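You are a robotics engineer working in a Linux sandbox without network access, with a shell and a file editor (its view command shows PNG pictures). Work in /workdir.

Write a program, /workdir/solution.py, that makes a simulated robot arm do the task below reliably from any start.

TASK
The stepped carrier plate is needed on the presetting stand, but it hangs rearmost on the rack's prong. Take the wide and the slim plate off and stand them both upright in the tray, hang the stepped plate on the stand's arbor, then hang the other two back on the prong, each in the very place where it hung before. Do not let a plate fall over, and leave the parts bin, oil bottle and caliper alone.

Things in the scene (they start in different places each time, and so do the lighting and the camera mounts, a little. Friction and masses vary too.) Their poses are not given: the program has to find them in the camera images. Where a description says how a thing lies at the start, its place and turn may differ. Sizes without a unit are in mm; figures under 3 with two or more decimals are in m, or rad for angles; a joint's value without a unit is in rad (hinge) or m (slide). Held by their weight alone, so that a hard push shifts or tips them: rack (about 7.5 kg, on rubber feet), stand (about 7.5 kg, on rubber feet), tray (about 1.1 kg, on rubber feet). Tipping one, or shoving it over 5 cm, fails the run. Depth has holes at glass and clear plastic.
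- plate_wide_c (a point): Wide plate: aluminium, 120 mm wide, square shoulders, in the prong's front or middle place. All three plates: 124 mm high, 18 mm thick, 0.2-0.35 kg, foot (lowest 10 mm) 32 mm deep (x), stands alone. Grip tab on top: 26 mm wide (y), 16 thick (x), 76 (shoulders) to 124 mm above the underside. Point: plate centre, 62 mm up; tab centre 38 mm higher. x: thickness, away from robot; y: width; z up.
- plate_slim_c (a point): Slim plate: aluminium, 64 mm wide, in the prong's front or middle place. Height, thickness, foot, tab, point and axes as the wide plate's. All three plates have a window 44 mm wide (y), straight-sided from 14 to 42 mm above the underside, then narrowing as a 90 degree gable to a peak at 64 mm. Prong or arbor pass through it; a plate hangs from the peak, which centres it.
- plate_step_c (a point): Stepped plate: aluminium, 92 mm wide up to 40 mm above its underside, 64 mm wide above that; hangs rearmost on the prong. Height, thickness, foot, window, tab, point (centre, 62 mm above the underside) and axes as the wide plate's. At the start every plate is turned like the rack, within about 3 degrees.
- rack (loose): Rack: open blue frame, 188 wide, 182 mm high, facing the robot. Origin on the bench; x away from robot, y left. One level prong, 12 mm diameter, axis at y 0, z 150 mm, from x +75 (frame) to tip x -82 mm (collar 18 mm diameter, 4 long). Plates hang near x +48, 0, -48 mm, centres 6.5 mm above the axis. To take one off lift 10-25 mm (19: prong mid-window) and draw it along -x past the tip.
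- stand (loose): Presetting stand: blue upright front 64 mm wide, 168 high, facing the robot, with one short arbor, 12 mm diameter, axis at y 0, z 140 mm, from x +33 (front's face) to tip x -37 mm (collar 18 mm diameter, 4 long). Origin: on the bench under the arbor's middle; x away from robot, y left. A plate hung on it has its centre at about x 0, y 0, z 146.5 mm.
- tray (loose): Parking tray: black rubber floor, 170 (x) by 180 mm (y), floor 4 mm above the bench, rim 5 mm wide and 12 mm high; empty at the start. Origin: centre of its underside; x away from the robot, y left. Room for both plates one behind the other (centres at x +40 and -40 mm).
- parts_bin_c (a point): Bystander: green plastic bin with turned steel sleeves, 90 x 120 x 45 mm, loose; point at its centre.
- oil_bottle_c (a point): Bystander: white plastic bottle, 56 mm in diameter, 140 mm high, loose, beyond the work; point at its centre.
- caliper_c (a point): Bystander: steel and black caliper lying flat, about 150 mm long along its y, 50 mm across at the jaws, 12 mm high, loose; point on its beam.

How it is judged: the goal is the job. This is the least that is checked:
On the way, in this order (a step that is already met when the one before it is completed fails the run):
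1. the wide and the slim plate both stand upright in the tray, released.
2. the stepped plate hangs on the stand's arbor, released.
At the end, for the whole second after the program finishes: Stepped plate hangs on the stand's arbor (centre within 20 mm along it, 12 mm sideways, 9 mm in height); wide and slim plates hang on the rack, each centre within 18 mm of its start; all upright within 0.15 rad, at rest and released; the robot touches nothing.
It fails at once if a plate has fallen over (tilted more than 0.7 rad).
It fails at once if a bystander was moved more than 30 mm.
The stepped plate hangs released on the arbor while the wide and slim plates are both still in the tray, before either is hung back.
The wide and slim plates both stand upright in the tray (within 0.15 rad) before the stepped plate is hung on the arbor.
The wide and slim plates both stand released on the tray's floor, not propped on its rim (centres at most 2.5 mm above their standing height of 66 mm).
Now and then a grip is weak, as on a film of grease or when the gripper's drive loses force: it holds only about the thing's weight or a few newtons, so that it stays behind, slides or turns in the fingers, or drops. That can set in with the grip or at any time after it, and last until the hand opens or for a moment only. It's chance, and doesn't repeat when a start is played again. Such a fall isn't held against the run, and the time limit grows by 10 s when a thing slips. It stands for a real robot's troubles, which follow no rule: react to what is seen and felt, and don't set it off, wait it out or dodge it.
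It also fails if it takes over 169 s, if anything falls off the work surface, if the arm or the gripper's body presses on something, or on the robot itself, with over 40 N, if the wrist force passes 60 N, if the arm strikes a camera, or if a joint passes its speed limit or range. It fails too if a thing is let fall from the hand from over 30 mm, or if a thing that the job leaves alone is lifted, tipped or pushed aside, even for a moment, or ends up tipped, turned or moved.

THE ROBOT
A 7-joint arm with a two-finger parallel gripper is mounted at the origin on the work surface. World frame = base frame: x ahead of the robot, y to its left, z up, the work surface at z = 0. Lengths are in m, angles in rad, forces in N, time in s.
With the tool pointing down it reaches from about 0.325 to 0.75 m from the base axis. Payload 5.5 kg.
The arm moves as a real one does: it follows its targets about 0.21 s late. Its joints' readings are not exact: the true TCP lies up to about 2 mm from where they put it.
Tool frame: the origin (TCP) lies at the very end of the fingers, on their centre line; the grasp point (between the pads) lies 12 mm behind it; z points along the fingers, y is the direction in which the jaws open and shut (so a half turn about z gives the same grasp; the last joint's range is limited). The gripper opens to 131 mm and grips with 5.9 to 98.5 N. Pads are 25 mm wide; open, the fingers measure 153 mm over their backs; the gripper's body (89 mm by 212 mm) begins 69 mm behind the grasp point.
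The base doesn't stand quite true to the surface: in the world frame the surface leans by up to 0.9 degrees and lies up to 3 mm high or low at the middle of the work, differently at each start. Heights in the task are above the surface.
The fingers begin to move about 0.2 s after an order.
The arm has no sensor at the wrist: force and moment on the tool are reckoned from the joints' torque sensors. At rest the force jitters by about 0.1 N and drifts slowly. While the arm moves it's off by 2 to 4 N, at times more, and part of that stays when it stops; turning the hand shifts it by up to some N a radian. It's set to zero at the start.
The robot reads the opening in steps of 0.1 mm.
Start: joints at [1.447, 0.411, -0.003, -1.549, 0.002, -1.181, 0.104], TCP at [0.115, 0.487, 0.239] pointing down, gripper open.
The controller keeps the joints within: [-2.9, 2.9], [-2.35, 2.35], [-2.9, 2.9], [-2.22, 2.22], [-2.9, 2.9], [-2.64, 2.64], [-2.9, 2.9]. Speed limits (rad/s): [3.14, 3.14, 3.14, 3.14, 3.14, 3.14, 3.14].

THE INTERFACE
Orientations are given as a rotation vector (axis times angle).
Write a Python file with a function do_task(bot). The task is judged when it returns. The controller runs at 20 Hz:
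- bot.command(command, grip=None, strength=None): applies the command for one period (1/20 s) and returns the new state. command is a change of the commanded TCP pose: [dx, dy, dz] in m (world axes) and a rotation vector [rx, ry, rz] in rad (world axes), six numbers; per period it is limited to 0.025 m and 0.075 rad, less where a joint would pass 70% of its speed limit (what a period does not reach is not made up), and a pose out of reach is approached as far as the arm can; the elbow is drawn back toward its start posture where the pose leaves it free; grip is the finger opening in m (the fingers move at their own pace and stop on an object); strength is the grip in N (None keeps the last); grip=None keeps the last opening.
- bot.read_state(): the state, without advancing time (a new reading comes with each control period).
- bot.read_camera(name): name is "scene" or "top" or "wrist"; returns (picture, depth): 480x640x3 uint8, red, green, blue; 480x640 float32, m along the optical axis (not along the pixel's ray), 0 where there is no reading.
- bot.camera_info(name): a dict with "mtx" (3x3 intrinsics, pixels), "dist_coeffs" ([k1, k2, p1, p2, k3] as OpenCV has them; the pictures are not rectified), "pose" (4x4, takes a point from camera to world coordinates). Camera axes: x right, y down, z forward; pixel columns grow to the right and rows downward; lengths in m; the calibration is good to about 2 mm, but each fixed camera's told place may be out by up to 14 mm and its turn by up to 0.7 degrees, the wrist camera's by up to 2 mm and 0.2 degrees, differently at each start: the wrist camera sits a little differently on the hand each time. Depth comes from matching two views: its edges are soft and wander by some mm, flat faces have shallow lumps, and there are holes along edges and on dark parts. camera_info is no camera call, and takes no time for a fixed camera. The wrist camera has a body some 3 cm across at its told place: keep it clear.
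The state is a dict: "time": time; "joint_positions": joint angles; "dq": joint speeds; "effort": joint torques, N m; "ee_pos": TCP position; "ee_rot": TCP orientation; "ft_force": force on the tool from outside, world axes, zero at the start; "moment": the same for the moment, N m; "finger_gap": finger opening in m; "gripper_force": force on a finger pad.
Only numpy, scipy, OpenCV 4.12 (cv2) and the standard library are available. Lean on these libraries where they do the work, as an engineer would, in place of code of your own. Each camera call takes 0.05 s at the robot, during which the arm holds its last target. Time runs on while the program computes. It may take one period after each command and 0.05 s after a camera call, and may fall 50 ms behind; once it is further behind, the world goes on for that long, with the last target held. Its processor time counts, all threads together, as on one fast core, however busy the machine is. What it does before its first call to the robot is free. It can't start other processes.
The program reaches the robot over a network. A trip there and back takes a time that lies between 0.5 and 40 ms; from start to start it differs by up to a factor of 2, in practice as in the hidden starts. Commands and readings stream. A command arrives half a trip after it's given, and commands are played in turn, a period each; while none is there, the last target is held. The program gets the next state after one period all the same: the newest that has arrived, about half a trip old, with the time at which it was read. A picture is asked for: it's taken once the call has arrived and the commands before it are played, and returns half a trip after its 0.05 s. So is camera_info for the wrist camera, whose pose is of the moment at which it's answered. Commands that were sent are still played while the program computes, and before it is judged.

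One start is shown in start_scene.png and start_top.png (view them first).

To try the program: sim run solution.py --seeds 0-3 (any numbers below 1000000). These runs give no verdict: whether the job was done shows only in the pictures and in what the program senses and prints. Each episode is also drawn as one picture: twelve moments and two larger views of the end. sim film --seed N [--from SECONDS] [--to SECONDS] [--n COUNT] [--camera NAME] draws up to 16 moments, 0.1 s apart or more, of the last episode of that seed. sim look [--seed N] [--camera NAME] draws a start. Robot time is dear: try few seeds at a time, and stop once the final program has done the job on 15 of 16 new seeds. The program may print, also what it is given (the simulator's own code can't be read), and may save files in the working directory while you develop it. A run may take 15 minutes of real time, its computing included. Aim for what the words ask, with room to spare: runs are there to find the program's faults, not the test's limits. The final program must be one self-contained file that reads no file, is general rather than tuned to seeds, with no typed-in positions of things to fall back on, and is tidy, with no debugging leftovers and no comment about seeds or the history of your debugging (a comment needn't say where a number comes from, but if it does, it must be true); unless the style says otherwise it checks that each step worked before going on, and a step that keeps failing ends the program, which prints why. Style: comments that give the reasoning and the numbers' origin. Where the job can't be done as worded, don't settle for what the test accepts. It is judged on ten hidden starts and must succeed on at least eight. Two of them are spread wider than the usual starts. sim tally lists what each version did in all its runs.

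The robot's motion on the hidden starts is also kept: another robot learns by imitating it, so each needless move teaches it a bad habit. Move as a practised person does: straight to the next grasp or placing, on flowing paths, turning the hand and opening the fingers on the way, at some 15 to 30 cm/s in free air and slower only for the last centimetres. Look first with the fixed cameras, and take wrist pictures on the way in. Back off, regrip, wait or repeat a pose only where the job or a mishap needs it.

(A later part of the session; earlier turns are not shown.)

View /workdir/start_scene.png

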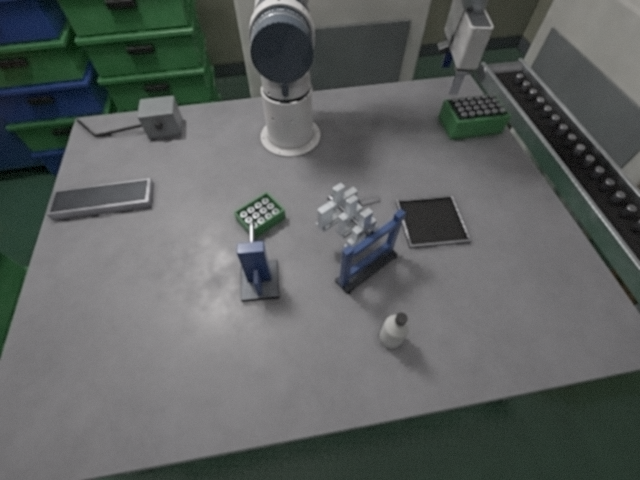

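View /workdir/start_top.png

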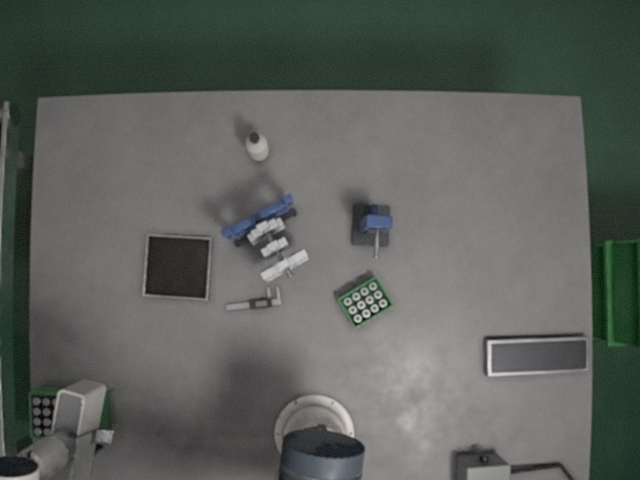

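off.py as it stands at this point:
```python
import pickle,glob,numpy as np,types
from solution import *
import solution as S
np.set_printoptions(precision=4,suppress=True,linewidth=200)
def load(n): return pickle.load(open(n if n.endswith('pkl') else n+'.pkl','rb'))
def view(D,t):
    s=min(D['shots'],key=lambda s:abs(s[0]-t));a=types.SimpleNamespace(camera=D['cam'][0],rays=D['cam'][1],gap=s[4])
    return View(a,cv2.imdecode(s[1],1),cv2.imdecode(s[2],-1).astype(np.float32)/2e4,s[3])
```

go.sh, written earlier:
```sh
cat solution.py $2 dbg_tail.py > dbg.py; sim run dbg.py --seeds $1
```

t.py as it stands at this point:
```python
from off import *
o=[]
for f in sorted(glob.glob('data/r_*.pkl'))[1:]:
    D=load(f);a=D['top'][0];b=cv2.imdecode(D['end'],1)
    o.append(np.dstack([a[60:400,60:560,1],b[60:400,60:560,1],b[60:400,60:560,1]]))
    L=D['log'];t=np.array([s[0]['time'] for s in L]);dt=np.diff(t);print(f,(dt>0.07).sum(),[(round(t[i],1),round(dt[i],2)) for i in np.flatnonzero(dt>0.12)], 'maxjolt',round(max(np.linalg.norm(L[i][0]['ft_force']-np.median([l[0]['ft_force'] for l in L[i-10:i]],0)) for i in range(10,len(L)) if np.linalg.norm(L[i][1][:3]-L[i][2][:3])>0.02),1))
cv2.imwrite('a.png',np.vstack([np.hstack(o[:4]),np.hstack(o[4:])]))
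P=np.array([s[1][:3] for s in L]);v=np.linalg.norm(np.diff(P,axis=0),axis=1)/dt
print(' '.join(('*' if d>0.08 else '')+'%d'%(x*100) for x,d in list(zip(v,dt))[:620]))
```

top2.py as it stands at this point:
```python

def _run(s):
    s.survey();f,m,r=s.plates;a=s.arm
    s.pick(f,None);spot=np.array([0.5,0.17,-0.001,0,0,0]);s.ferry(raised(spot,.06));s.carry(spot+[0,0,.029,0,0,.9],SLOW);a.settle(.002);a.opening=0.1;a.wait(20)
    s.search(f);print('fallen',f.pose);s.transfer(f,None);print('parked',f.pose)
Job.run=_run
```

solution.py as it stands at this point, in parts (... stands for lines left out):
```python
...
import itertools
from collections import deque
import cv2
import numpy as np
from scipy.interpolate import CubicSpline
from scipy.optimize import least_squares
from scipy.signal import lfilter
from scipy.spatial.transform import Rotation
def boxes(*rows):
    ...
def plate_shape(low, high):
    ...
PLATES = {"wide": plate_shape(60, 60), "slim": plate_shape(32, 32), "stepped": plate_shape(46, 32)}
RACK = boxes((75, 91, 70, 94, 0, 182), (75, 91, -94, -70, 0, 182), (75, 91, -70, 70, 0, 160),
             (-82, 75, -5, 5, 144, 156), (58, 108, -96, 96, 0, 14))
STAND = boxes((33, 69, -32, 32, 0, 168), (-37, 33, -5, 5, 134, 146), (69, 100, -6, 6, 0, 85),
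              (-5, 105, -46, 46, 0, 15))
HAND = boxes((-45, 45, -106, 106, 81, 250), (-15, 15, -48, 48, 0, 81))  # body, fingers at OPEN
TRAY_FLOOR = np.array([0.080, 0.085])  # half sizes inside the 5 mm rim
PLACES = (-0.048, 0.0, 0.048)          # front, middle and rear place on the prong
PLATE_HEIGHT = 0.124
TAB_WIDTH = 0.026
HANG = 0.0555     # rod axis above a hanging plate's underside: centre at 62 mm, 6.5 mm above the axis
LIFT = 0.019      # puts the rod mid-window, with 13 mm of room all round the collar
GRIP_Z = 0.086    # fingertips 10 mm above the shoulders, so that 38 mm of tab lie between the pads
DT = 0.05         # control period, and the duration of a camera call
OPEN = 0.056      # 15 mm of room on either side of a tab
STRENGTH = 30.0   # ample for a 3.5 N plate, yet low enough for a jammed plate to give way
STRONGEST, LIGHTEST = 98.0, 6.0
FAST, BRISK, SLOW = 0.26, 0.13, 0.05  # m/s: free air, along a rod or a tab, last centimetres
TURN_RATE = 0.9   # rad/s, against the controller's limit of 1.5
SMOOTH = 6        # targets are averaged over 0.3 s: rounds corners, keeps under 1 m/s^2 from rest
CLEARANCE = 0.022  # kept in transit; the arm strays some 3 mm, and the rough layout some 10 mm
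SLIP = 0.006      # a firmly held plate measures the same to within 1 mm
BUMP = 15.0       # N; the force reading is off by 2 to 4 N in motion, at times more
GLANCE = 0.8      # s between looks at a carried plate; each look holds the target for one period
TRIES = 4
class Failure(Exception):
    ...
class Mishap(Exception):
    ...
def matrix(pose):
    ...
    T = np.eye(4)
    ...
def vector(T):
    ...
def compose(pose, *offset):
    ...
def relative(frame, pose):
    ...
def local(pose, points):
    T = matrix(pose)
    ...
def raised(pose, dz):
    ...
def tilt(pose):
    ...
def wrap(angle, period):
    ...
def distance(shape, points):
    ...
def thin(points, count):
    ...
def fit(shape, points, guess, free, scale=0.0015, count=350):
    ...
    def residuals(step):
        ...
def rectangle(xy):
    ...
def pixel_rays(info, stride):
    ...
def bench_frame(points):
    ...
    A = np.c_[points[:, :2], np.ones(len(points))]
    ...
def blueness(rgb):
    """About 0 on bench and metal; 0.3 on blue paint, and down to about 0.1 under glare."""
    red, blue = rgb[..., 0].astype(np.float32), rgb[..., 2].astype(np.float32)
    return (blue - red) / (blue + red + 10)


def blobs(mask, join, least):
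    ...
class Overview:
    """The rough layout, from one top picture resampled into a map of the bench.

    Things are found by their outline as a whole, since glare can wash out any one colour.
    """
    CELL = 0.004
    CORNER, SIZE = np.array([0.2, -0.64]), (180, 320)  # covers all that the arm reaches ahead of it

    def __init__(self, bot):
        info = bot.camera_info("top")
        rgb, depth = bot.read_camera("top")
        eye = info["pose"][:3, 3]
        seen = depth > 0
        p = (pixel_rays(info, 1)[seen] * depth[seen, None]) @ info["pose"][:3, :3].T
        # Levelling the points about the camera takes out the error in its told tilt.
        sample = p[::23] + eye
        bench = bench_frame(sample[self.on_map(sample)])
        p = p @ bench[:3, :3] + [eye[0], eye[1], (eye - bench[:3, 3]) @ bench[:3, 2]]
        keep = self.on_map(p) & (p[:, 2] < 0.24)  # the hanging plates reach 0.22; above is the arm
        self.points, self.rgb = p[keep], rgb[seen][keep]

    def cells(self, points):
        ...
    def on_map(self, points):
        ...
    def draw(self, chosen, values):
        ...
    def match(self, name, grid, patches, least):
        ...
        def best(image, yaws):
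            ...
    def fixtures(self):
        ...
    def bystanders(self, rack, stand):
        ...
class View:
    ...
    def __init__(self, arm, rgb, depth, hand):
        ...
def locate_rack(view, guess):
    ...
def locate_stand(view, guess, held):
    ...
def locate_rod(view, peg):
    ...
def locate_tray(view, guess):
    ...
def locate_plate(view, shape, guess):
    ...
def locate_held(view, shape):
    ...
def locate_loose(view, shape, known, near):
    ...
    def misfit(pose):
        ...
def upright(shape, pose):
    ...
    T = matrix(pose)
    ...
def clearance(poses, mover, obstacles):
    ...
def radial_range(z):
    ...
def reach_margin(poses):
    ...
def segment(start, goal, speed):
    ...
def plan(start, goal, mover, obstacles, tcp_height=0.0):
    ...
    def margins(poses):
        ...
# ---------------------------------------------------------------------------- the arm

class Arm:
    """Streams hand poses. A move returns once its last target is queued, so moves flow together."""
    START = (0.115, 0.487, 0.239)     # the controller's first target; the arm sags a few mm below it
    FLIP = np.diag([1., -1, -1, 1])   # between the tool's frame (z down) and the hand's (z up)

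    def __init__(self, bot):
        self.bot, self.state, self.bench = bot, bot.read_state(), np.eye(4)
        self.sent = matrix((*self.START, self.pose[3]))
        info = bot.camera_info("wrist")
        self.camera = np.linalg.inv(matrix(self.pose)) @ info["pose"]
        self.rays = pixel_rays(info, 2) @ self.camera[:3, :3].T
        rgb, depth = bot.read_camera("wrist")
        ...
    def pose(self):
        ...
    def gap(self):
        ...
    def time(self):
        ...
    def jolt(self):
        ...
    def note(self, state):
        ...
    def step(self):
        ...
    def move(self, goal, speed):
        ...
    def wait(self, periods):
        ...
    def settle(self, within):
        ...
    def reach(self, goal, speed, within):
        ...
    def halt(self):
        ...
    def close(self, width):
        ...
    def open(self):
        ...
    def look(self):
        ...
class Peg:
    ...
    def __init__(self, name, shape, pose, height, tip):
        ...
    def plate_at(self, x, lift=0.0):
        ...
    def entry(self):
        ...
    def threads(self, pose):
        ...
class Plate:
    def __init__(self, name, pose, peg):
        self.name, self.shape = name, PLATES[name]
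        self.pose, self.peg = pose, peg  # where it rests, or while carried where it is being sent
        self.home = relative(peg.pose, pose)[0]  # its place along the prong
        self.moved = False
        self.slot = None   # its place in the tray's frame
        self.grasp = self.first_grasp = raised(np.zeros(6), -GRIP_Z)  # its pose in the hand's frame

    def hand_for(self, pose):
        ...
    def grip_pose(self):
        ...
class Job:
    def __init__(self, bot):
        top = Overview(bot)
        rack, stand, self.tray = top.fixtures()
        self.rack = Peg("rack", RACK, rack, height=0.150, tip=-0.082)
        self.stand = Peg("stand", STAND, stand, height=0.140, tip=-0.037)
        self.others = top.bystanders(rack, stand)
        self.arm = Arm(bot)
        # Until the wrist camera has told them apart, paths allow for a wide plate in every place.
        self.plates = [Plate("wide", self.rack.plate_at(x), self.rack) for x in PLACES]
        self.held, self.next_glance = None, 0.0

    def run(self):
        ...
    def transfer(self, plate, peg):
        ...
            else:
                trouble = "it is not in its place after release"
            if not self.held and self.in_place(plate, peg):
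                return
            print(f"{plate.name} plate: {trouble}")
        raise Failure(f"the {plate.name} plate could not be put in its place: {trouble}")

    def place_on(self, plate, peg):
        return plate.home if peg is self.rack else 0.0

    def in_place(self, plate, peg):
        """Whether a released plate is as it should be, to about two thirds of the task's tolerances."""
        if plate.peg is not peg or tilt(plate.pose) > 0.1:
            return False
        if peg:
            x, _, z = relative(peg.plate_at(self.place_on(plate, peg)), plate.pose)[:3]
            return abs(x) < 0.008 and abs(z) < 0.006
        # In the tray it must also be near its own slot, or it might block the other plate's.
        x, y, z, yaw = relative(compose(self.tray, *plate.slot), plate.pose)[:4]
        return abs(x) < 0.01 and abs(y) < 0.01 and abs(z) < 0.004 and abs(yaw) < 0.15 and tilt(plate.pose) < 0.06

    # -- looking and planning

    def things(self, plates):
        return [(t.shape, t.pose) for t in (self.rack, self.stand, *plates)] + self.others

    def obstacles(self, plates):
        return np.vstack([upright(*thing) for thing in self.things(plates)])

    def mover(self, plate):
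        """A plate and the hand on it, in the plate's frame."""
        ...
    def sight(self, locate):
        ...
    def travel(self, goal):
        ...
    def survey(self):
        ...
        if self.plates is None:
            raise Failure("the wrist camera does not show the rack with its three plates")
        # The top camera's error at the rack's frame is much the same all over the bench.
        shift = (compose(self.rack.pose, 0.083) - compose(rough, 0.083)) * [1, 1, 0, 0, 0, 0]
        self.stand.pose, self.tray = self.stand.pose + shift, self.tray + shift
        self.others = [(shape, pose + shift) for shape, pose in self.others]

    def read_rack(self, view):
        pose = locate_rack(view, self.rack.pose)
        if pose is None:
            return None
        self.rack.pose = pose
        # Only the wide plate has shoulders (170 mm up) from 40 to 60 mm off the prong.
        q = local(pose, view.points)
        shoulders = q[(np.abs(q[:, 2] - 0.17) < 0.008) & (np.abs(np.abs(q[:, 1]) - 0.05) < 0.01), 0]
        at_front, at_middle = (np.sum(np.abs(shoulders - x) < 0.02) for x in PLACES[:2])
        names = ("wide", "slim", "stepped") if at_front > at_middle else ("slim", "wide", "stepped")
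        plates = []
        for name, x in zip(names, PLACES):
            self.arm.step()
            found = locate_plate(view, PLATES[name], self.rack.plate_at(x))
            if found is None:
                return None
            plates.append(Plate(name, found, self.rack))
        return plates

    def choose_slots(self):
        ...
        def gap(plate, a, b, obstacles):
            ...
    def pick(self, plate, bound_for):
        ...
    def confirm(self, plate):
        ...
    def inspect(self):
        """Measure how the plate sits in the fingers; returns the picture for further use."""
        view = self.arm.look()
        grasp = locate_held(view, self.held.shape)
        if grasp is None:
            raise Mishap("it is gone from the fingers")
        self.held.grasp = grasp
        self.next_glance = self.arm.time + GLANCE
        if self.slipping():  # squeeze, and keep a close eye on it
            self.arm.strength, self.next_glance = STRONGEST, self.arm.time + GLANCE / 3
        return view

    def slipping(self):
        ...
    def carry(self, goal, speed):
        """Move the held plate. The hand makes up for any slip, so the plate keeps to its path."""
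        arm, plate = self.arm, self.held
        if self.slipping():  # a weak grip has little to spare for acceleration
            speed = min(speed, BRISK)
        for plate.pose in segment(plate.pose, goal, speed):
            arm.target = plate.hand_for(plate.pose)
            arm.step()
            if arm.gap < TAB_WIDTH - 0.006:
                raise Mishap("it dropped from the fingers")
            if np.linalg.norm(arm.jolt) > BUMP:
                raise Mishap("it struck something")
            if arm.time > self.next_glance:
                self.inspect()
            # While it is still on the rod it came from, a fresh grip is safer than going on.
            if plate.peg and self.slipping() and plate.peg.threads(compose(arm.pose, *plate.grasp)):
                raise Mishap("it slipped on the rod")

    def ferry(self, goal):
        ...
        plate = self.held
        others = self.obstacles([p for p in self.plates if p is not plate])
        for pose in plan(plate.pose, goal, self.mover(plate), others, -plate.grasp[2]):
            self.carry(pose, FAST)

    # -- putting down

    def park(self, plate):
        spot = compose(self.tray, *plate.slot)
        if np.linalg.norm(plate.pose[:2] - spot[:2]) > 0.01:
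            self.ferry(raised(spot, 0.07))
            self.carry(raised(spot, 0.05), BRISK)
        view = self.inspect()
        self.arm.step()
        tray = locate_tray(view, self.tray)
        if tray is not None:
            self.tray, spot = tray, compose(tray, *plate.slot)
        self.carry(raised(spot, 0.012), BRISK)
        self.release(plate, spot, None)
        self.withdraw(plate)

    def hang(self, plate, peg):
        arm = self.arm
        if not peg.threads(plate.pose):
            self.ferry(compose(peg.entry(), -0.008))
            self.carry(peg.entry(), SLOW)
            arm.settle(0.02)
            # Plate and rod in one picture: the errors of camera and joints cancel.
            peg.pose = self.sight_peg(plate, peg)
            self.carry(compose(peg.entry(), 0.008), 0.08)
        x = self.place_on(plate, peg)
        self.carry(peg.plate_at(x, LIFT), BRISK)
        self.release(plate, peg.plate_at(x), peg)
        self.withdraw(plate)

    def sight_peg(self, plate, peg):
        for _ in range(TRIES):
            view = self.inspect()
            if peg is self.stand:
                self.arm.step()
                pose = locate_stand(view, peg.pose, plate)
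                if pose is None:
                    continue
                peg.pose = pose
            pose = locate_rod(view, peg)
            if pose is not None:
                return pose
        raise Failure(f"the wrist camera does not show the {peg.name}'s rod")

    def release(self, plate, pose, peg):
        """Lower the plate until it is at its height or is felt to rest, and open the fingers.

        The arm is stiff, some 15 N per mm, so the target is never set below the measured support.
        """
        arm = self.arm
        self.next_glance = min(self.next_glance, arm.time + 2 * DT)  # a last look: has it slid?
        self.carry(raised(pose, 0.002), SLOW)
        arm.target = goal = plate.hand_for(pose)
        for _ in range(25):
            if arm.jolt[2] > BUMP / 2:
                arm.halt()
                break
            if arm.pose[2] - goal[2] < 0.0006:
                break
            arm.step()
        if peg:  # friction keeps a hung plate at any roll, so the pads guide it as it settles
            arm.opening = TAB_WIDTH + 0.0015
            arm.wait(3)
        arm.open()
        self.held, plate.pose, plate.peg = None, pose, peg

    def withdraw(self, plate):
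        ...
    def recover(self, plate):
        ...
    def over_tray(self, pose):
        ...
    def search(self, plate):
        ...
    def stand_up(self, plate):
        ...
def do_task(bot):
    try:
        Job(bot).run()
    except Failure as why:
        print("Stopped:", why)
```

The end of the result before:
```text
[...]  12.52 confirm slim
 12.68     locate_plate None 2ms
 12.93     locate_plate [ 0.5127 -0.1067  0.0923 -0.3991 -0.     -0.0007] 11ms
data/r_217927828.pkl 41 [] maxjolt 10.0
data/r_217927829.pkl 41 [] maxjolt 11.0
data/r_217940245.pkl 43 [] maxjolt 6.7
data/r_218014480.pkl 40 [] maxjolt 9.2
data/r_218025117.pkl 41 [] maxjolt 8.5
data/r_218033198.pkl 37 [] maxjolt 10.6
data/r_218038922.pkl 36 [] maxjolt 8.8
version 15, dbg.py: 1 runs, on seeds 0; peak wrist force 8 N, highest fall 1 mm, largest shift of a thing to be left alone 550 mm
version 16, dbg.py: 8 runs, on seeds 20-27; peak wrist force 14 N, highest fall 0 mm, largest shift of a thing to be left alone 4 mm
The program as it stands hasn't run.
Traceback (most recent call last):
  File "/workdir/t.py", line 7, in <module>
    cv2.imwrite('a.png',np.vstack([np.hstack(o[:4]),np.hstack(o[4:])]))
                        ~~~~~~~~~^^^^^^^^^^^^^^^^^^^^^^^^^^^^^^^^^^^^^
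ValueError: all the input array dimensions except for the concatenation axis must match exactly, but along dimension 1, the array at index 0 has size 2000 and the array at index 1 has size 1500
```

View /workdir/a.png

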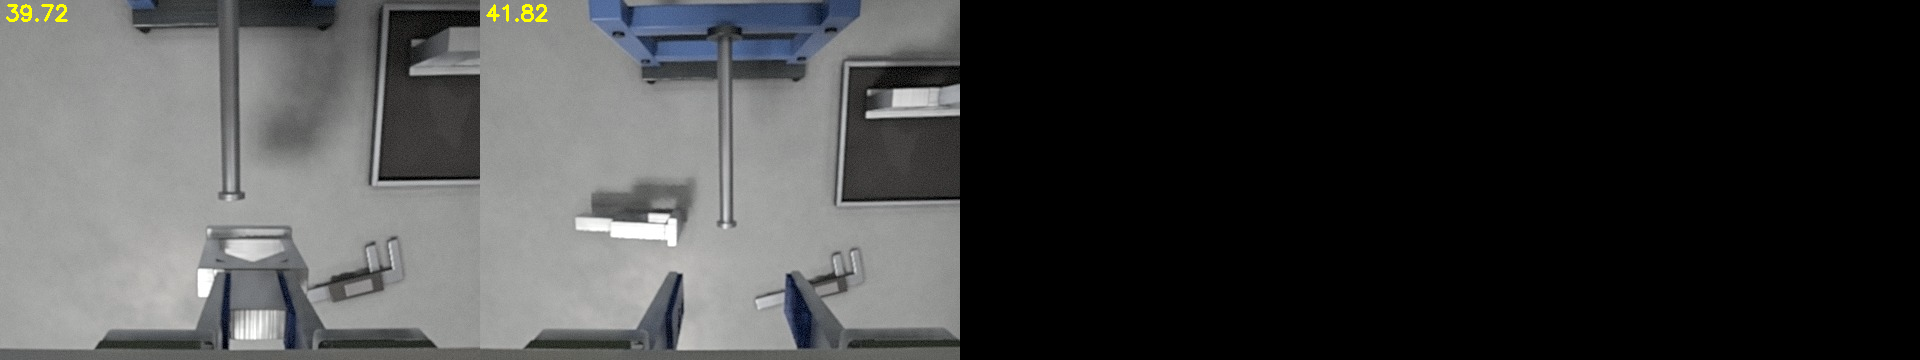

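```bash
cd /workdir; sed -i "s/'))\[1:\]:/')):/" t.py; cat >> t.py <<'E'
for f in sorted(glob.glob('data/r_*.pkl')):
    L=load(f)['log'];ev=[e for e in open(f[:-3]+'txt') if not e[7]==' '];out=[]
    for i in range(10,len(L)):
        j=L[i][0]['ft_force']-np.median([l[0]['ft_force'] for l in L[i-10:i]],0)
        if np.linalg.norm(j)>8.5: t=L[i][0]['time'];e=[e for e in ev if float(e.split()[0])<=t][-1].split();out.append(f"{e[1]}+{t-float(e[0]):.2f}({'shut' if L[i][3]==0 else 'open'}){j.round().astype(int)}")
    print(out)
E
python3 t.py | sed 's/np.float64//g' | tail -9; mkdir -p keep; mv data/r_* keep; sed -i 's/\.029,0,0,\.9\]/.034,0,0,1.2]/' top2.py; bash go.sh 0-0 top2.py | grep -v drawn
```

View /workdir/a.png

```text
*0 0 0 0 5 10 15 18 21 23 23 24 24 25 25 25 25 25 25 25 25 25 25 25 25 26 26 25 25 26 26 26 25 25 25 25 25 25 25 25 25 25 25 25 25 25 26 27 27 27 25 25 25 25 25 25 25 25 25 25 25 24 24 25 25 22 *18 13 9 6 7 7 5 5 5 4 5 6 7 9 11 11 12 12 12 12 12 12 12 12 12 11 9 7 5 3 2 1 2 1 1 1 1 0 0 0 0 1 2 2 3 4 4 4 5 *4 3 3 1 3 4 5 4 5 6 7 9 12 13 12 11 11 12 14 *18 20 17 15 15 15 15 15 15 16 18 19 18 18 22 23 23 23 23 *23 20 *15 13 10 8 6 5 4 4 4 6 8 10 *11 10 8 6 5 5 4 3 3 2 2 1 1 0 0 0 0 0 1 1 0 0 0 0 3 6 9 *15 16 13 11 11 11 12 13 14 16 19 21 23 24 24 23 22 21 21 23 24 23 23 *24 21 16 13 12 10 9 9 9 9 11 13 13 13 12 12 11 9 7 5 3 2 1 1 0 0 0 0 1 0 0 0 0 0 0 1 3 2 5 7 *6 4 4 2 2 4 5 3 4 8 11 11 11 11 12 12 12 13 13 *13 12 10 9 9 11 12 12 14 16 19 21 22 22 22 23 23 23 22 *22 20 15 14 14 14 14 *15 13 10 11 12 10 9 7 7 7 9 10 *10 9 7 6 5 4 4 3 3 2 2 1 1 0 0 0 0 0 1 0 0 0 0 1 5 6 *13 15 12 11 11 12 12 13 15 17 18 20 22 23 23 24 24 26 26 23 23 24 24 25 25 25 25 *24 20 15 13 12 10 9 8 9 9 9 11 13 13 13 12 11 9 7 5 4 2 1 0 0 0 0 0 1 0 0 0 0 0 0 1 3 3 4 6 *6 5 5 3 3 4 3 3 6 8 10 10 10 11 12 12 12 12 12 *12 12 9 8 8 9 9 8 8 9 10 11 12 12 13 14 16 18 20 *22 23 18 17 17 17 17 16 17 18 20 22 24 25 25 25 25 25 25 *26 24 20 17 17 16 16 16 17 18 20 22 23 22 21 18 15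 *10 6 5 3 2 2 3 3 2 3 4 5 6 7 8 9 10 11 12 *12 10 7 6 5 4 3 2 2 3 4 3 3 3 3 3 2 1 0 0 0 0 0 0 0 0 0 0 0 0 0 1 3 5 *12 15 12 11 11 11 10 9 9 11 15 19 22 23 24 25 25 24 24 23 22 23 *23 21 17 14 14 13 13 13 12 11 12 12 12 12 12 12 11 9 8 6 4 2 1 1 0 0 0 0 0 0 0 0 0 0 2 7 7 *12 13 11 9 9 8 8 10 13 16 17 20 22 23 24 25 25 25 25 *26 26 21 17 17 16 *12 7
[]
['choose_slots+0.76(shut)[ 3 -3 -8]', 'choose_slots+0.81(shut)[ 3 -3 -9]', 'release+0.90(open)[1 3 8]', 'release+0.95(open)[ 1  4 11]', 'release+1.00(open)[ 1  5 13]', 'release+1.05(open)[ 0  5 13]', 'release+1.10(open)[-1  5 12]', 'confirm+1.95(shut)[ 0 -4 -8]', 'release+1.05(open)[-1  2  9]', 'confirm+1.85(shut)[-2  3 -8]', 'confirm+1.60(shut)[-2  0  9]', 'confirm+1.65(shut)[-3  0 10]', 'confirm+1.70(shut)[-3  1  9]', 'confirm+1.85(shut)[  0   1 -10]', 'confirm+1.95(shut)[ 0  2 -9]', 'confirm+2.00(shut)[ 0  2 -9]']
['release+0.85(open)[-1  4  9]', 'release+0.90(open)[-1  3  8]', 'release+0.95(open)[-1  5 11]', 'release+1.00(open)[-1  5 10]', 'release+1.05(open)[-1  5  9]', 'release+0.85(open)[0 3 8]', 'release+0.90(open)[-1  3  9]', 'release+0.95(open)[-1  4 10]', 'release+1.00(open)[-1  3 10]', 'release+1.05(open)[0 4 8]', 'confirm+1.91(shut)[ 1  4 -8]', 'confirm+1.70(shut)[-2  2  8]', 'confirm+1.85(shut)[ -1   1 -11]', 'confirm+1.95(shut)[  0   2 -11]', 'confirm+2.05(shut)[ 0  1 -9]']
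['choose_slots+0.45(shut)[-3  0 10]', 'choose_slots+0.50(shut)[-3  0 10]', 'choose_slots+0.80(shut)[ 1  1 -8]', 'choose_slots+0.85(shut)[ 1  0 -9]']
['confirm+1.85(shut)[ 0  0 -9]', 'confirm+1.85(shut)[-1 -1 -9]']
['release+1.00(open)[-1  1 10]', 'confirm+1.95(shut)[-1  2 -9]', 'confirm+2.00(shut)[ 0  2 -8]', 'confirm+2.11(shut)[-2  3 -8]', 'confirm+2.00(shut)[-1 -3 -9]', 'confirm+2.10(shut)[ 0 -2 -8]', 'confirm+1.86(shut)[-1 -3 -8]']
['confirm+1.91(shut)[  1   0 -10]', 'confirm+1.96(shut)[  2  -1 -10]', 'confirm+2.01(shut)[ 3 -2 -8]', 'confirm+2.11(shut)[ 2 -1 -9]', 'confirm+1.60(shut)[-1  1  8]', 'confirm+1.65(shut)[-2  2  9]', 'confirm+1.70(shut)[-2  2 10]', 'confirm+1.85(shut)[ 4  0 -8]', 'confirm+1.90(shut)[  1  -1 -13]', 'confirm+1.95(shut)[  1  -1 -13]', 'confirm+2.00(shut)[  1  -1 -12]', 'confirm+2.11(shut)[  2  -1 -11]', 'confirm+1.85(shut)[  0   1 -11]', 'confirm+1.85(shut)[-1 -1 -9]', 'confirm+1.95(shut)[ 0 -2 -9]']
['release+0.95(open)[0 2 8]', 'release+1.00(open)[ 0  3 11]', 'release+1.05(open)[-1  3 12]', 'confirm+1.85(shut)[-2  0 -9]']
seed 0: stopped at 8.84 s: the arm or the gripper's body pressed on something with over 40 N (arm wrist2 on stand_c1) (8.84 s, 0.12 s of it while the program computed)
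  peaks (forces smoothed over 0.04 s; joint_speed as a share of its limit): {'wrist_N': 6.92, 'joint_speed': 0.4}
  printed:
    Traceback (most recent call last):
      File "/workdir/dbg.py", line 1137, in do_task
        try: _do(B())
             ~~~^^^^^
      File "/workdir/dbg.py", line 1086, in do_task
        Job(bot).run()
        ~~~~~~~~~~~~^^
      File "/workdir/dbg.py", line 1092, in _run
        s.pick(f,None);spot=np.array([0.5,0.17,-0.001,0,0,0]);s.ferry(raised(spot,.06));s.carry(spot+[0,0,.034,0,0,1.2],SLOW);a.settle(.002);a.opening=0.1;a.wait(20)
                                                                                                                                                           ~~~~~~^^^^
      File "/workdir/dbg.py", line 592, in wait
        self.step()
        ~~~~~~~~~^^
      File "/workdir/dbg.py", line 1125, in _s
        _D['log'].append((s.state,s.pose,np.mean(s.recent,axis=0),s.opening));_st(s)
                                                                              ~~~^^^
      File "/workdir/dbg.py", line 582, in step
        self.note(self.bot.command(share * np.r_[shift, turn], self.opening, self.strength))
                  ~~~~~~~~~~~~~~~~^^^^^^^^^^^^^^^^^^^^^^^^^^^^^^^^^^^^^^^^^^^^^^^^^^^^^^^^^
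    Over: ended
    
    slim home -0.0499 rel [ 0.0094 -0.2235  0.034   0.2382  0.      1.2   ] slot [0.04 0.   0.  ]
    wide home 0.0008 rel [0.0008 0.0023 0.0948 0.0331 0.     0.0004] slot [-0.04  0.    0.  ]
    stepped home 0.0458 rel [0.0458 0.0019 0.095  0.0057 0.     0.0114] slot None
    data/r_218096113
    Exception ignored in: <_io.TextIOWrapper mode='rw' encoding='UTF-8'>
    Traceback (most recent call last):
    BrokenPipeError: [Errno 32] Broken pipe
1 run
```

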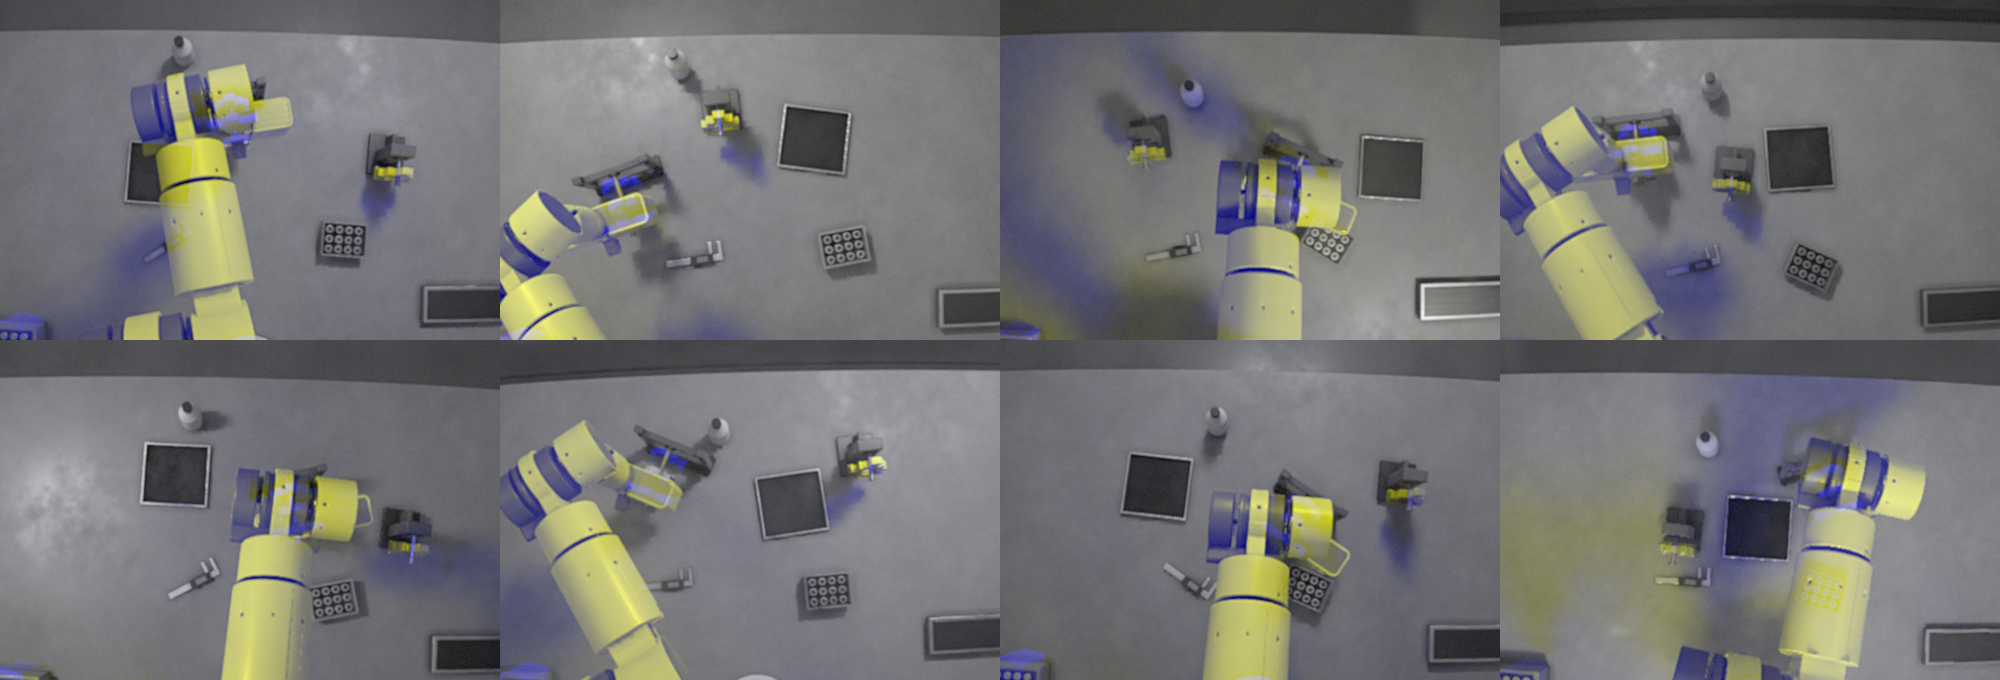

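```bash
cd /workdir; python3 - <<'E'
s=open('solution.py').read()
def r(a,b):
    global s
    assert s.count(a)==1,a
    s=s.replace(a,b)
r('''    def __init__(self, bot):
        info = bot.camera_info("top")''','''    def __init__(self, bot, bench):
        info = bot.camera_info("top")''')
r('''        eye = info["pose"][:3, 3]
''','''        camera = np.linalg.inv(bench) @ info["pose"]
        eye = camera[:3, 3]
''')
r('''@ info["pose"][:3, :3].T
        # Lev''','''@ camera[:3, :3].T
        # Lev''')
r('''        bench = bench_frame(sample[self.on_map(sample)])
        p = p @ bench[:3, :3] + [eye[0], eye[1], (eye - bench[:3, 3]) @ bench[:3, 2]]''','''        level = bench_frame(sample[self.on_map(sample)])
        p = p @ level[:3, :3] + [eye[0], eye[1], (eye - level[:3, 3]) @ level[:3, 2]]''')
r('''        top = Overview(bot)
''','''        self.arm = Arm(bot)
        top = Overview(bot, self.arm.bench)
''')
r('''        self.arm = Arm(bot)
        # Until''','''        # Until''')
r("self.held, self.next_glance = None, 0.0","self.held, self.inspected = None, 0.0  # the plate in the hand, and when it was last measured")
r('''        self.held.grasp = grasp
        self.next_glance = self.arm.time + GLANCE
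        if self.slipping():  # squeeze, and keep a close eye on it
            self.arm.strength, self.next_glance = STRONGEST, self.arm.time + GLANCE / 3
''','''        self.held.grasp, self.inspected = grasp, self.arm.time
        if self.slipping():
            self.arm.strength = STRONGEST
''')
r("if arm.time > self.next_glance:","if arm.time - self.inspected > (GLANCE / 3 if self.slipping() else GLANCE):")
r("self.next_glance = min(self.next_glance, arm.time + 2 * DT)  # a last look: has it slid?","self.inspected = min(self.inspected, arm.time - GLANCE + 2 * DT)  # bring a last look forward")
r('''"""Whether a released plate is as it should be, to about two thirds of the task's tolerances."""''','''"""Whether a released plate is where it should be, with room to spare against the task's limits."""''')
r('''        print("Stopped:", why)
''','''        print("Stopped:", why)
    else:
        print("Done: the stepped plate hangs on the arbor, and the other two are back in their places.")
''')
r('''    def place_on(self, plate, peg):
''','''    def place_on(self, plate, peg):
        """Where along a peg's rod the plate belongs."""
''')
r('''    def things(self, plates):
''','''    def things(self, plates):
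        """(shape, pose) of the fixtures, the bystanders and these plates."""
''')
r('''    def read_rack(self, view):
''','''    def read_rack(self, view):
        """Update the rack's pose and return its plates from front to rear, or None."""
''')
r('''    def park(self, plate):
''','''    def park(self, plate):
        """Stand the held plate in its slot, measuring the tray on the way down."""
''')
r('''    def hang(self, plate, peg):
''','''    def hang(self, plate, peg):
        """Thread the held plate on a rod, mid-window, and lower it at its place."""
''')
r('''    def sight_peg(self, plate, peg):
''','''    def sight_peg(self, plate, peg):
        """The peg's pose as seen from its entry; the stand is known only roughly until then."""
''')
r("        self.moved = False\n","        self.moved = False  # whether it has been drawn off the prong yet\n")
r("# its pose in the hand's frame","# in the hand's frame: now, and as gripped")
open('solution.py','w').write(s)
E
python3 - <<'E'
import sys;sys.path.insert(0,'/workdir')
from off import *
for f in sorted(glob.glob('data/cap*')):
    d=load(f);b=blueness(d['top'][0][0][90:350,60:560]);print(np.median(b).round(2),np.median(b[b>np.median(b)+0.07]).round(2),end=' | ')
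print()
E
cat > top3.py <<'E'

def _run(s):
    s.survey();f,m,r=s.plates;a=s.arm
    for k in range(7):
        s.pick(f,None);p=np.array([0.50,0.21,0.11,0,0,0]);s.ferry(p);a.settle(.01);a.move(a.target-[0,.03,0,0,0,0],.4);a.opening=0.04;a.move(a.target-[0,.15,0,0,0,0],.3+.02*k);a.wait(15)
        s.search(f);print('fallen',f.pose)
        if tilt(f.pose)>.7: break
    s.transfer(f,None);print('parked',f.pose)
Job.run=_run
E
mv data/r_* old; bash go.sh 0-0 top3.py | grep -v drawn; head -5 data/r_*.txt
```

```text
-0.01 0.18 | -0.02 0.16 | -0.01 0.17 | -0.01 0.16 | -0.03 0.16 | -0.01 0.19 | -0.01 0.15 | -0.02 0.12 | -0.01 0.12 | -0.03 0.12 | 
seed 0: ran (29.45 s, 0.37 s of it while the program computed)
  peaks (forces smoothed over 0.04 s; joint_speed as a share of its limit): {'wrist_N': 9.51, 'joint_speed': 0.25}
  printed:
    fallen [0.5018 0.1117 0.0309 0.0474 0.0061 1.5712]
    parked [ 0.6472 -0.116   0.0033 -0.152   0.     -0.001 ]
    Done: the stepped plate hangs on the arbor, and the other two are back in their places.
    slim home -0.0500 rel [ 0.2233 -0.4653  0.0042  0.0941  0.     -0.001 ] slot [0.04 0.   0.  ]
    wide home 0.0019 rel [ 0.0019  0.0034  0.0946 -0.0508  0.     -0.0033] slot [-0.04  0.    0.  ]
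    stepped home 0.0456 rel [0.0456 0.0038 0.0948 0.0128 0.     0.0015] slot None
     18.01     locate_loose None 12ms
     18.96     locate_loose None 16ms
    data/r_218202891
1 run
  0.28 survey
  0.28     plan [[0.518, 0.412, 0.31, -0.26]] 2ms
  2.48     locate_rack [ 0.544   0.3897 -0.0009 -0.2461  0.      0.    ] 23ms
  2.52     locate_plate [ 0.4961  0.4047  0.0932 -0.2361  0.      0.0028] 19ms
  2.58     locate_plate [ 0.5466  0.3926  0.0937 -0.2969  0.     -0.0033] 19ms
```

```bash
cd /workdir; sed -i 's/"""About 0 on bench and metal; 0.3 on blue paint, and down to about 0.1 under glare."""/"""About 0 on bench and metal, and 0.1 or more on blue paint, even under glare."""/' solution.py; python3 -m pyflakes solution.py 2>&1 | head -3; sim run solution.py --seeds 100-107
```

```text
seed 100: ran (57.54 s, 0.11 s of it while the program computed)
  peaks (forces smoothed over 0.04 s; joint_speed as a share of its limit): {'wrist_N': 6.73, 'joint_speed': 0.33}
  printed:
    Done: the stepped plate hangs on the arbor, and the other two are back in their places.
seed 101: ran (50.1 s, 0.12 s of it while the program computed)
  peaks (forces smoothed over 0.04 s; joint_speed as a share of its limit): {'wrist_N': 13.43, 'joint_speed': 0.32}
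  printed:
    Done: the stepped plate hangs on the arbor, and the other two are back in their places.
seed 102: ran (49.89 s, 0.12 s of it while the program computed)
  peaks (forces smoothed over 0.04 s; joint_speed as a share of its limit): {'wrist_N': 12.3, 'joint_speed': 0.27}
  printed:
    Done: the stepped plate hangs on the arbor, and the other two are back in their places.
seed 103: ran (50.78 s, 0.12 s of it while the program computed)
  peaks (forces smoothed over 0.04 s; joint_speed as a share of its limit): {'wrist_N': 10.31, 'joint_speed': 0.3}
  printed:
    Done: the stepped plate hangs on the arbor, and the other two are back in their places.
seed 104: ran (51.6 s, 0.1 s of it while the program computed)
  peaks (forces smoothed over 0.04 s; joint_speed as a share of its limit): {'wrist_N': 24.57, 'joint_speed': 0.27}
  printed:
    Done: the stepped plate hangs on the arbor, and the other two are back in their places.
seed 105: ran (57.49 s, 0.11 s of it while the program computed)
  peaks (forces smoothed over 0.04 s; joint_speed as a share of its limit): {'wrist_N': 11.91, 'joint_speed': 0.29}
  printed:
    Done: the stepped plate hangs on the arbor, and the other two are back in their places.
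seed 106: ran (48.2 s, 0.13 s of it while the program computed)
  peaks (forces smoothed over 0.04 s; joint_speed as a share of its limit): {'wrist_N': 12.0, 'joint_speed': 0.2}
  printed:
    Done: the stepped plate hangs on the arbor, and the other two are back in their places.
seed 107: ran (49.43 s, 0.11 s of it while the program computed)
  peaks (forces smoothed over 0.04 s; joint_speed as a share of its limit): {'wrist_N': 4.73, 'joint_speed': 0.28}
  printed:
    Done: the stepped plate hangs on the arbor, and the other two are back in their places.
seed 100 drawn, picture: /workdir/pics/film_62_100.png
seed 101 drawn, picture: /workdir/pics/film_62_101.png
seed 102 drawn, picture: /workdir/pics/film_62_102.png
seed 103 drawn, picture: /workdir/pics/film_62_103.png
seed 104 drawn, picture: /workdir/pics/film_62_104.png
seed 105 drawn, picture: /workdir/pics/film_62_105.png
seed 106 drawn, picture: /workdir/pics/film_62_106.png
seed 107 drawn, picture: /workdir/pics/film_62_107.png
8 run
```

```bash
cd /workdir; sim run solution.py --seeds 108-115 | grep -v drawn; sim tally | tail -2; python3 - <<'E'
import cv2,glob,numpy as np
o=[]
for s in range(100,116):
    im=cv2.imread(sorted(glob.glob(f'/workdir/pics/film_*_{s}.png'))[-1]);t=np.hstack([im[675:1000,130:500],im[750:1075,680:1150]]);cv2.putText(t,str(s),(5,45),0,.8,(0,255,255),2);o.append(cv2.resize(t,None,fx=.6,fy=.6,interpolation=cv2.INTER_AREA))
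cv2.imwrite('/workdir/a.png',np.vstack([np.hstack(o[i:i+4]) for i in range(0,16,4)]))
E
```

View /workdir/a.png

View /workdir/pics/film_62_104.png

```text
seed 108: ran (53.65 s, 0.13 s of it while the program computed)
  peaks (forces smoothed over 0.04 s; joint_speed as a share of its limit): {'wrist_N': 14.96, 'joint_speed': 0.33}
  printed:
    slim plate: it is not in its place after release
    Done: the stepped plate hangs on the arbor, and the other two are back in their places.
seed 109: ran (51.48 s, 0.12 s of it while the program computed)
  peaks (forces smoothed over 0.04 s; joint_speed as a share of its limit): {'wrist_N': 26.73, 'joint_speed': 0.21}
  printed:
    Done: the stepped plate hangs on the arbor, and the other two are back in their places.
seed 110: ran (53.93 s, 0.1 s of it while the program computed)
  peaks (forces smoothed over 0.04 s; joint_speed as a share of its limit): {'wrist_N': 27.7, 'joint_speed': 0.21}
  printed:
    Done: the stepped plate hangs on the arbor, and the other two are back in their places.
seed 111: ran (51.23 s, 0.12 s of it while the program computed)
  peaks (forces smoothed over 0.04 s; joint_speed as a share of its limit): {'wrist_N': 5.3, 'joint_speed': 0.3}
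  printed:
    Done: the stepped plate hangs on the arbor, and the other two are back in their places.
seed 112: ran (49.4 s, 0.1 s of it while the program computed)
  peaks (forces smoothed over 0.04 s; joint_speed as a share of its limit): {'wrist_N': 12.29, 'joint_speed': 0.26}
  printed:
    Done: the stepped plate hangs on the arbor, and the other two are back in their places.
seed 113: ran (45.01 s, 0.07 s of it while the program computed)
  peaks (forces smoothed over 0.04 s; joint_speed as a share of its limit): {'wrist_N': 13.09, 'joint_speed': 0.3}
  printed:
    Done: the stepped plate hangs on the arbor, and the other two are back in their places.
seed 114: ran (52.01 s, 0.12 s of it while the program computed)
  peaks (forces smoothed over 0.04 s; joint_speed as a share of its limit): {'wrist_N': 8.32, 'joint_speed': 0.26}
  printed:
    Done: the stepped plate hangs on the arbor, and the other two are back in their places.
seed 115: ran (55.48 s, 0.11 s of it while the program computed)
  peaks (forces smoothed over 0.04 s; joint_speed as a share of its limit): {'wrist_N': 4.82, 'joint_speed': 0.25}
  printed:
    Done: the stepped plate hangs on the arbor, and the other two are back in their places.
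8 run
version 18, dbg.py: 1 runs, on seeds 0; peak wrist force 10 N, highest fall 88 mm, largest shift of a thing to be left alone 549 mm
version 19, solution.py as it stands: 16 runs, on seeds 100-115; peak wrist force 28 N, highest fall 0 mm, largest shift of a thing to be left alone 4 mm
```

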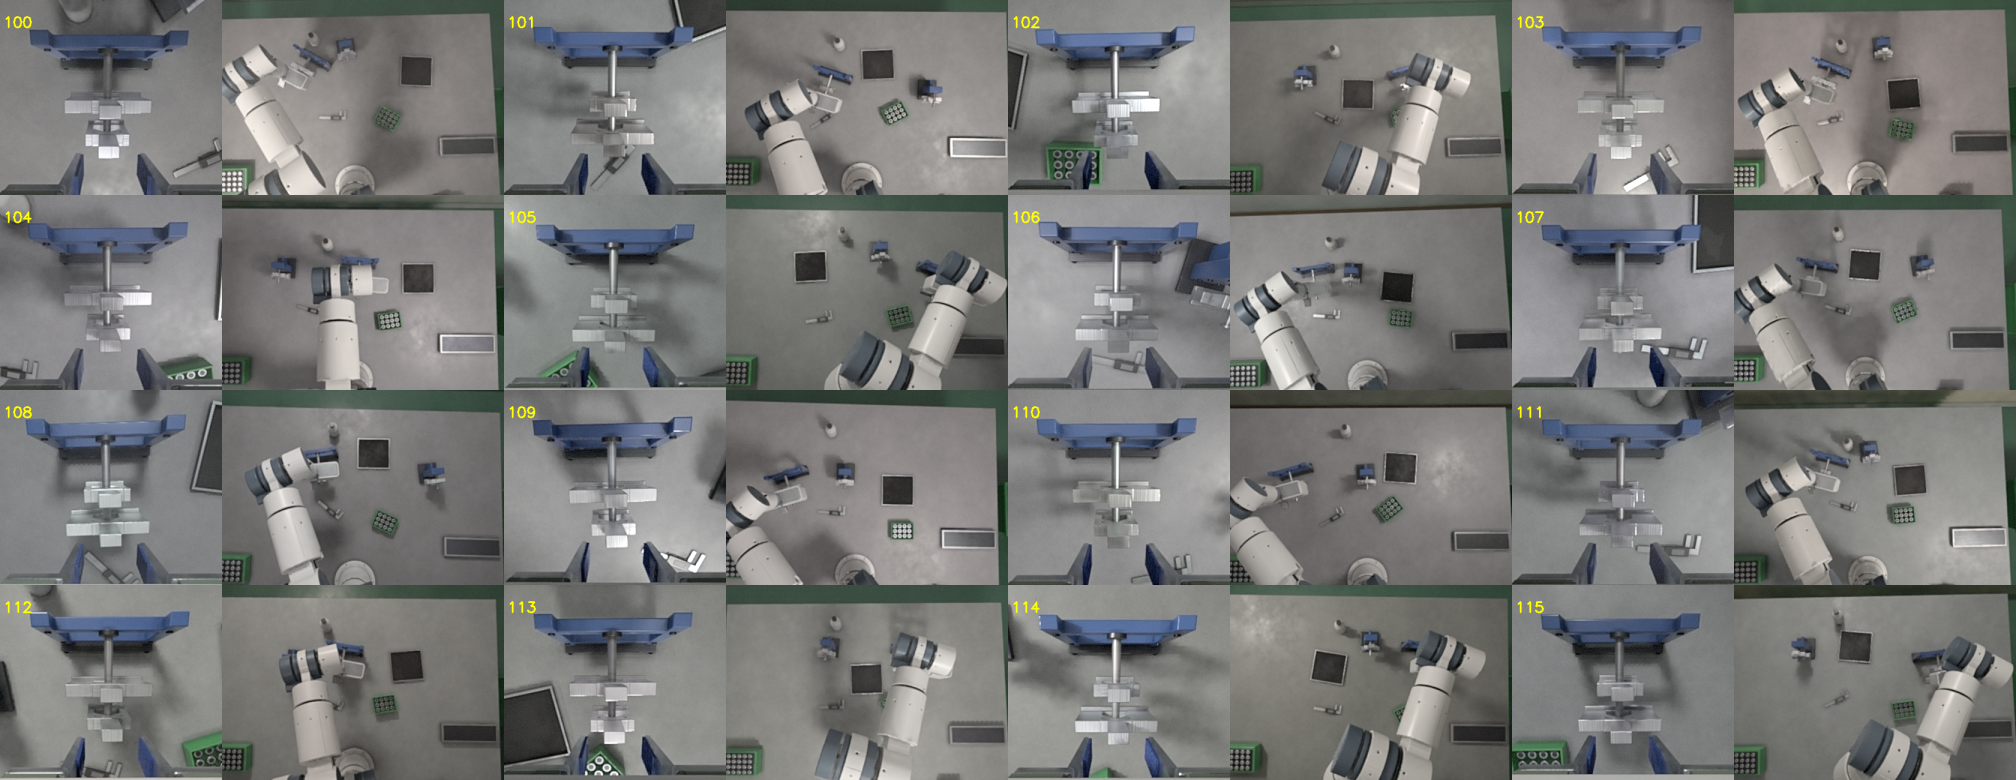

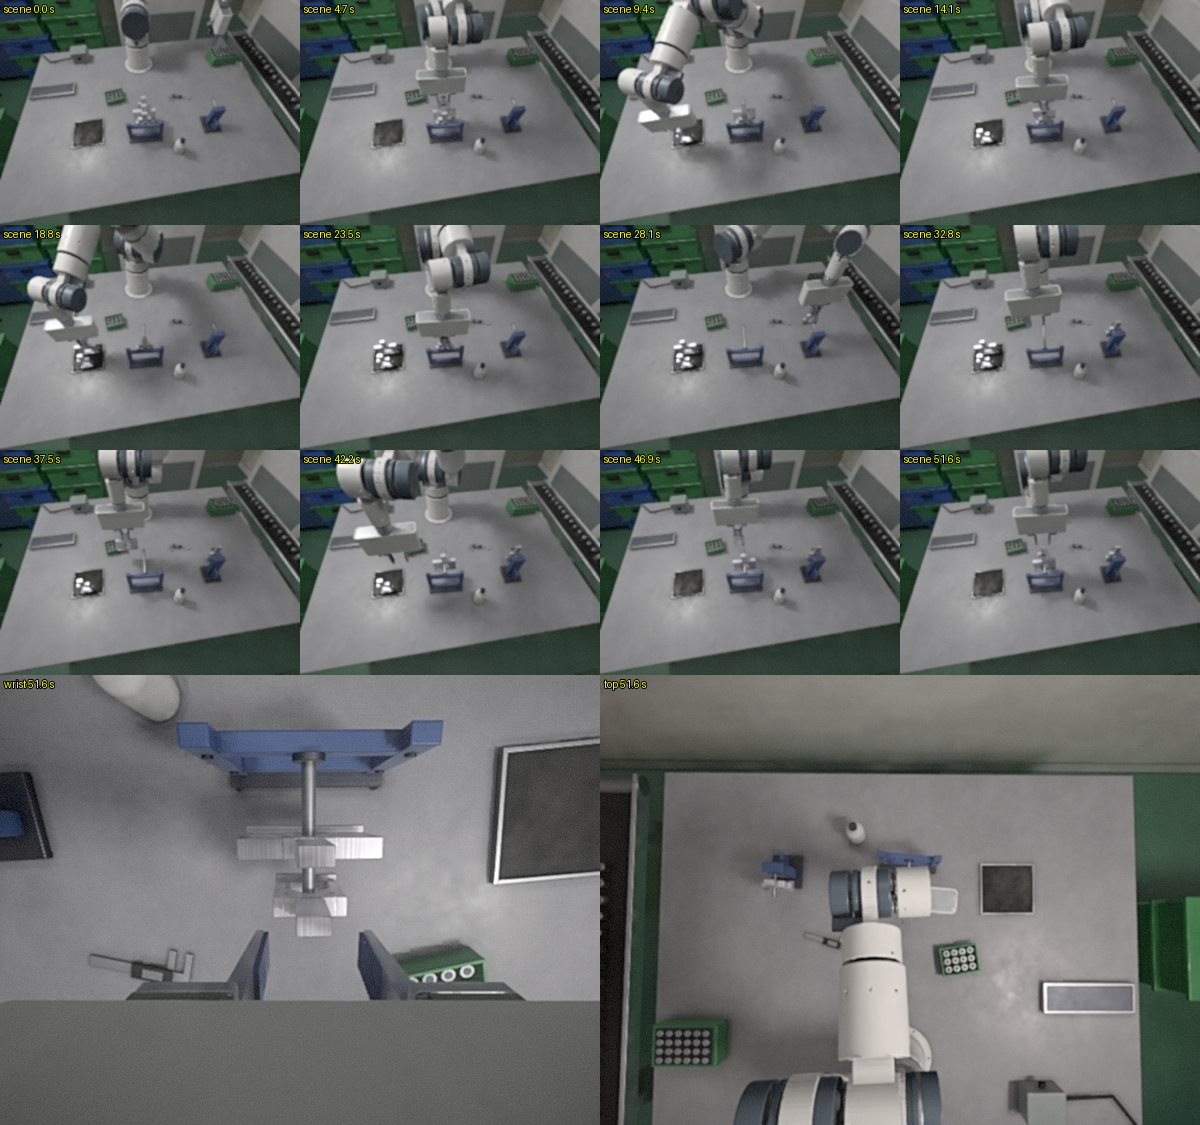

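```bash
cd /workdir; mkdir -p /tmp/dev; for f in *; do case $f in solution.py|start_*.png|pics) ;; *) mv "$f" /tmp/dev/;; esac; done; ls; grep -nE "seed|debug|pickle|[^._]open\(" solution.py; wc -l solution.py; sim tally | tail -1
```

```text
pics
solution.py
start_scene.png
start_top.png
626:    def open(self):
1096 solution.py
version 19, solution.py as it stands: 16 runs, on seeds 100-115; peak wrist force 28 N, highest fall 0 mm, largest shift of a thing to be left alone 4 mm
```

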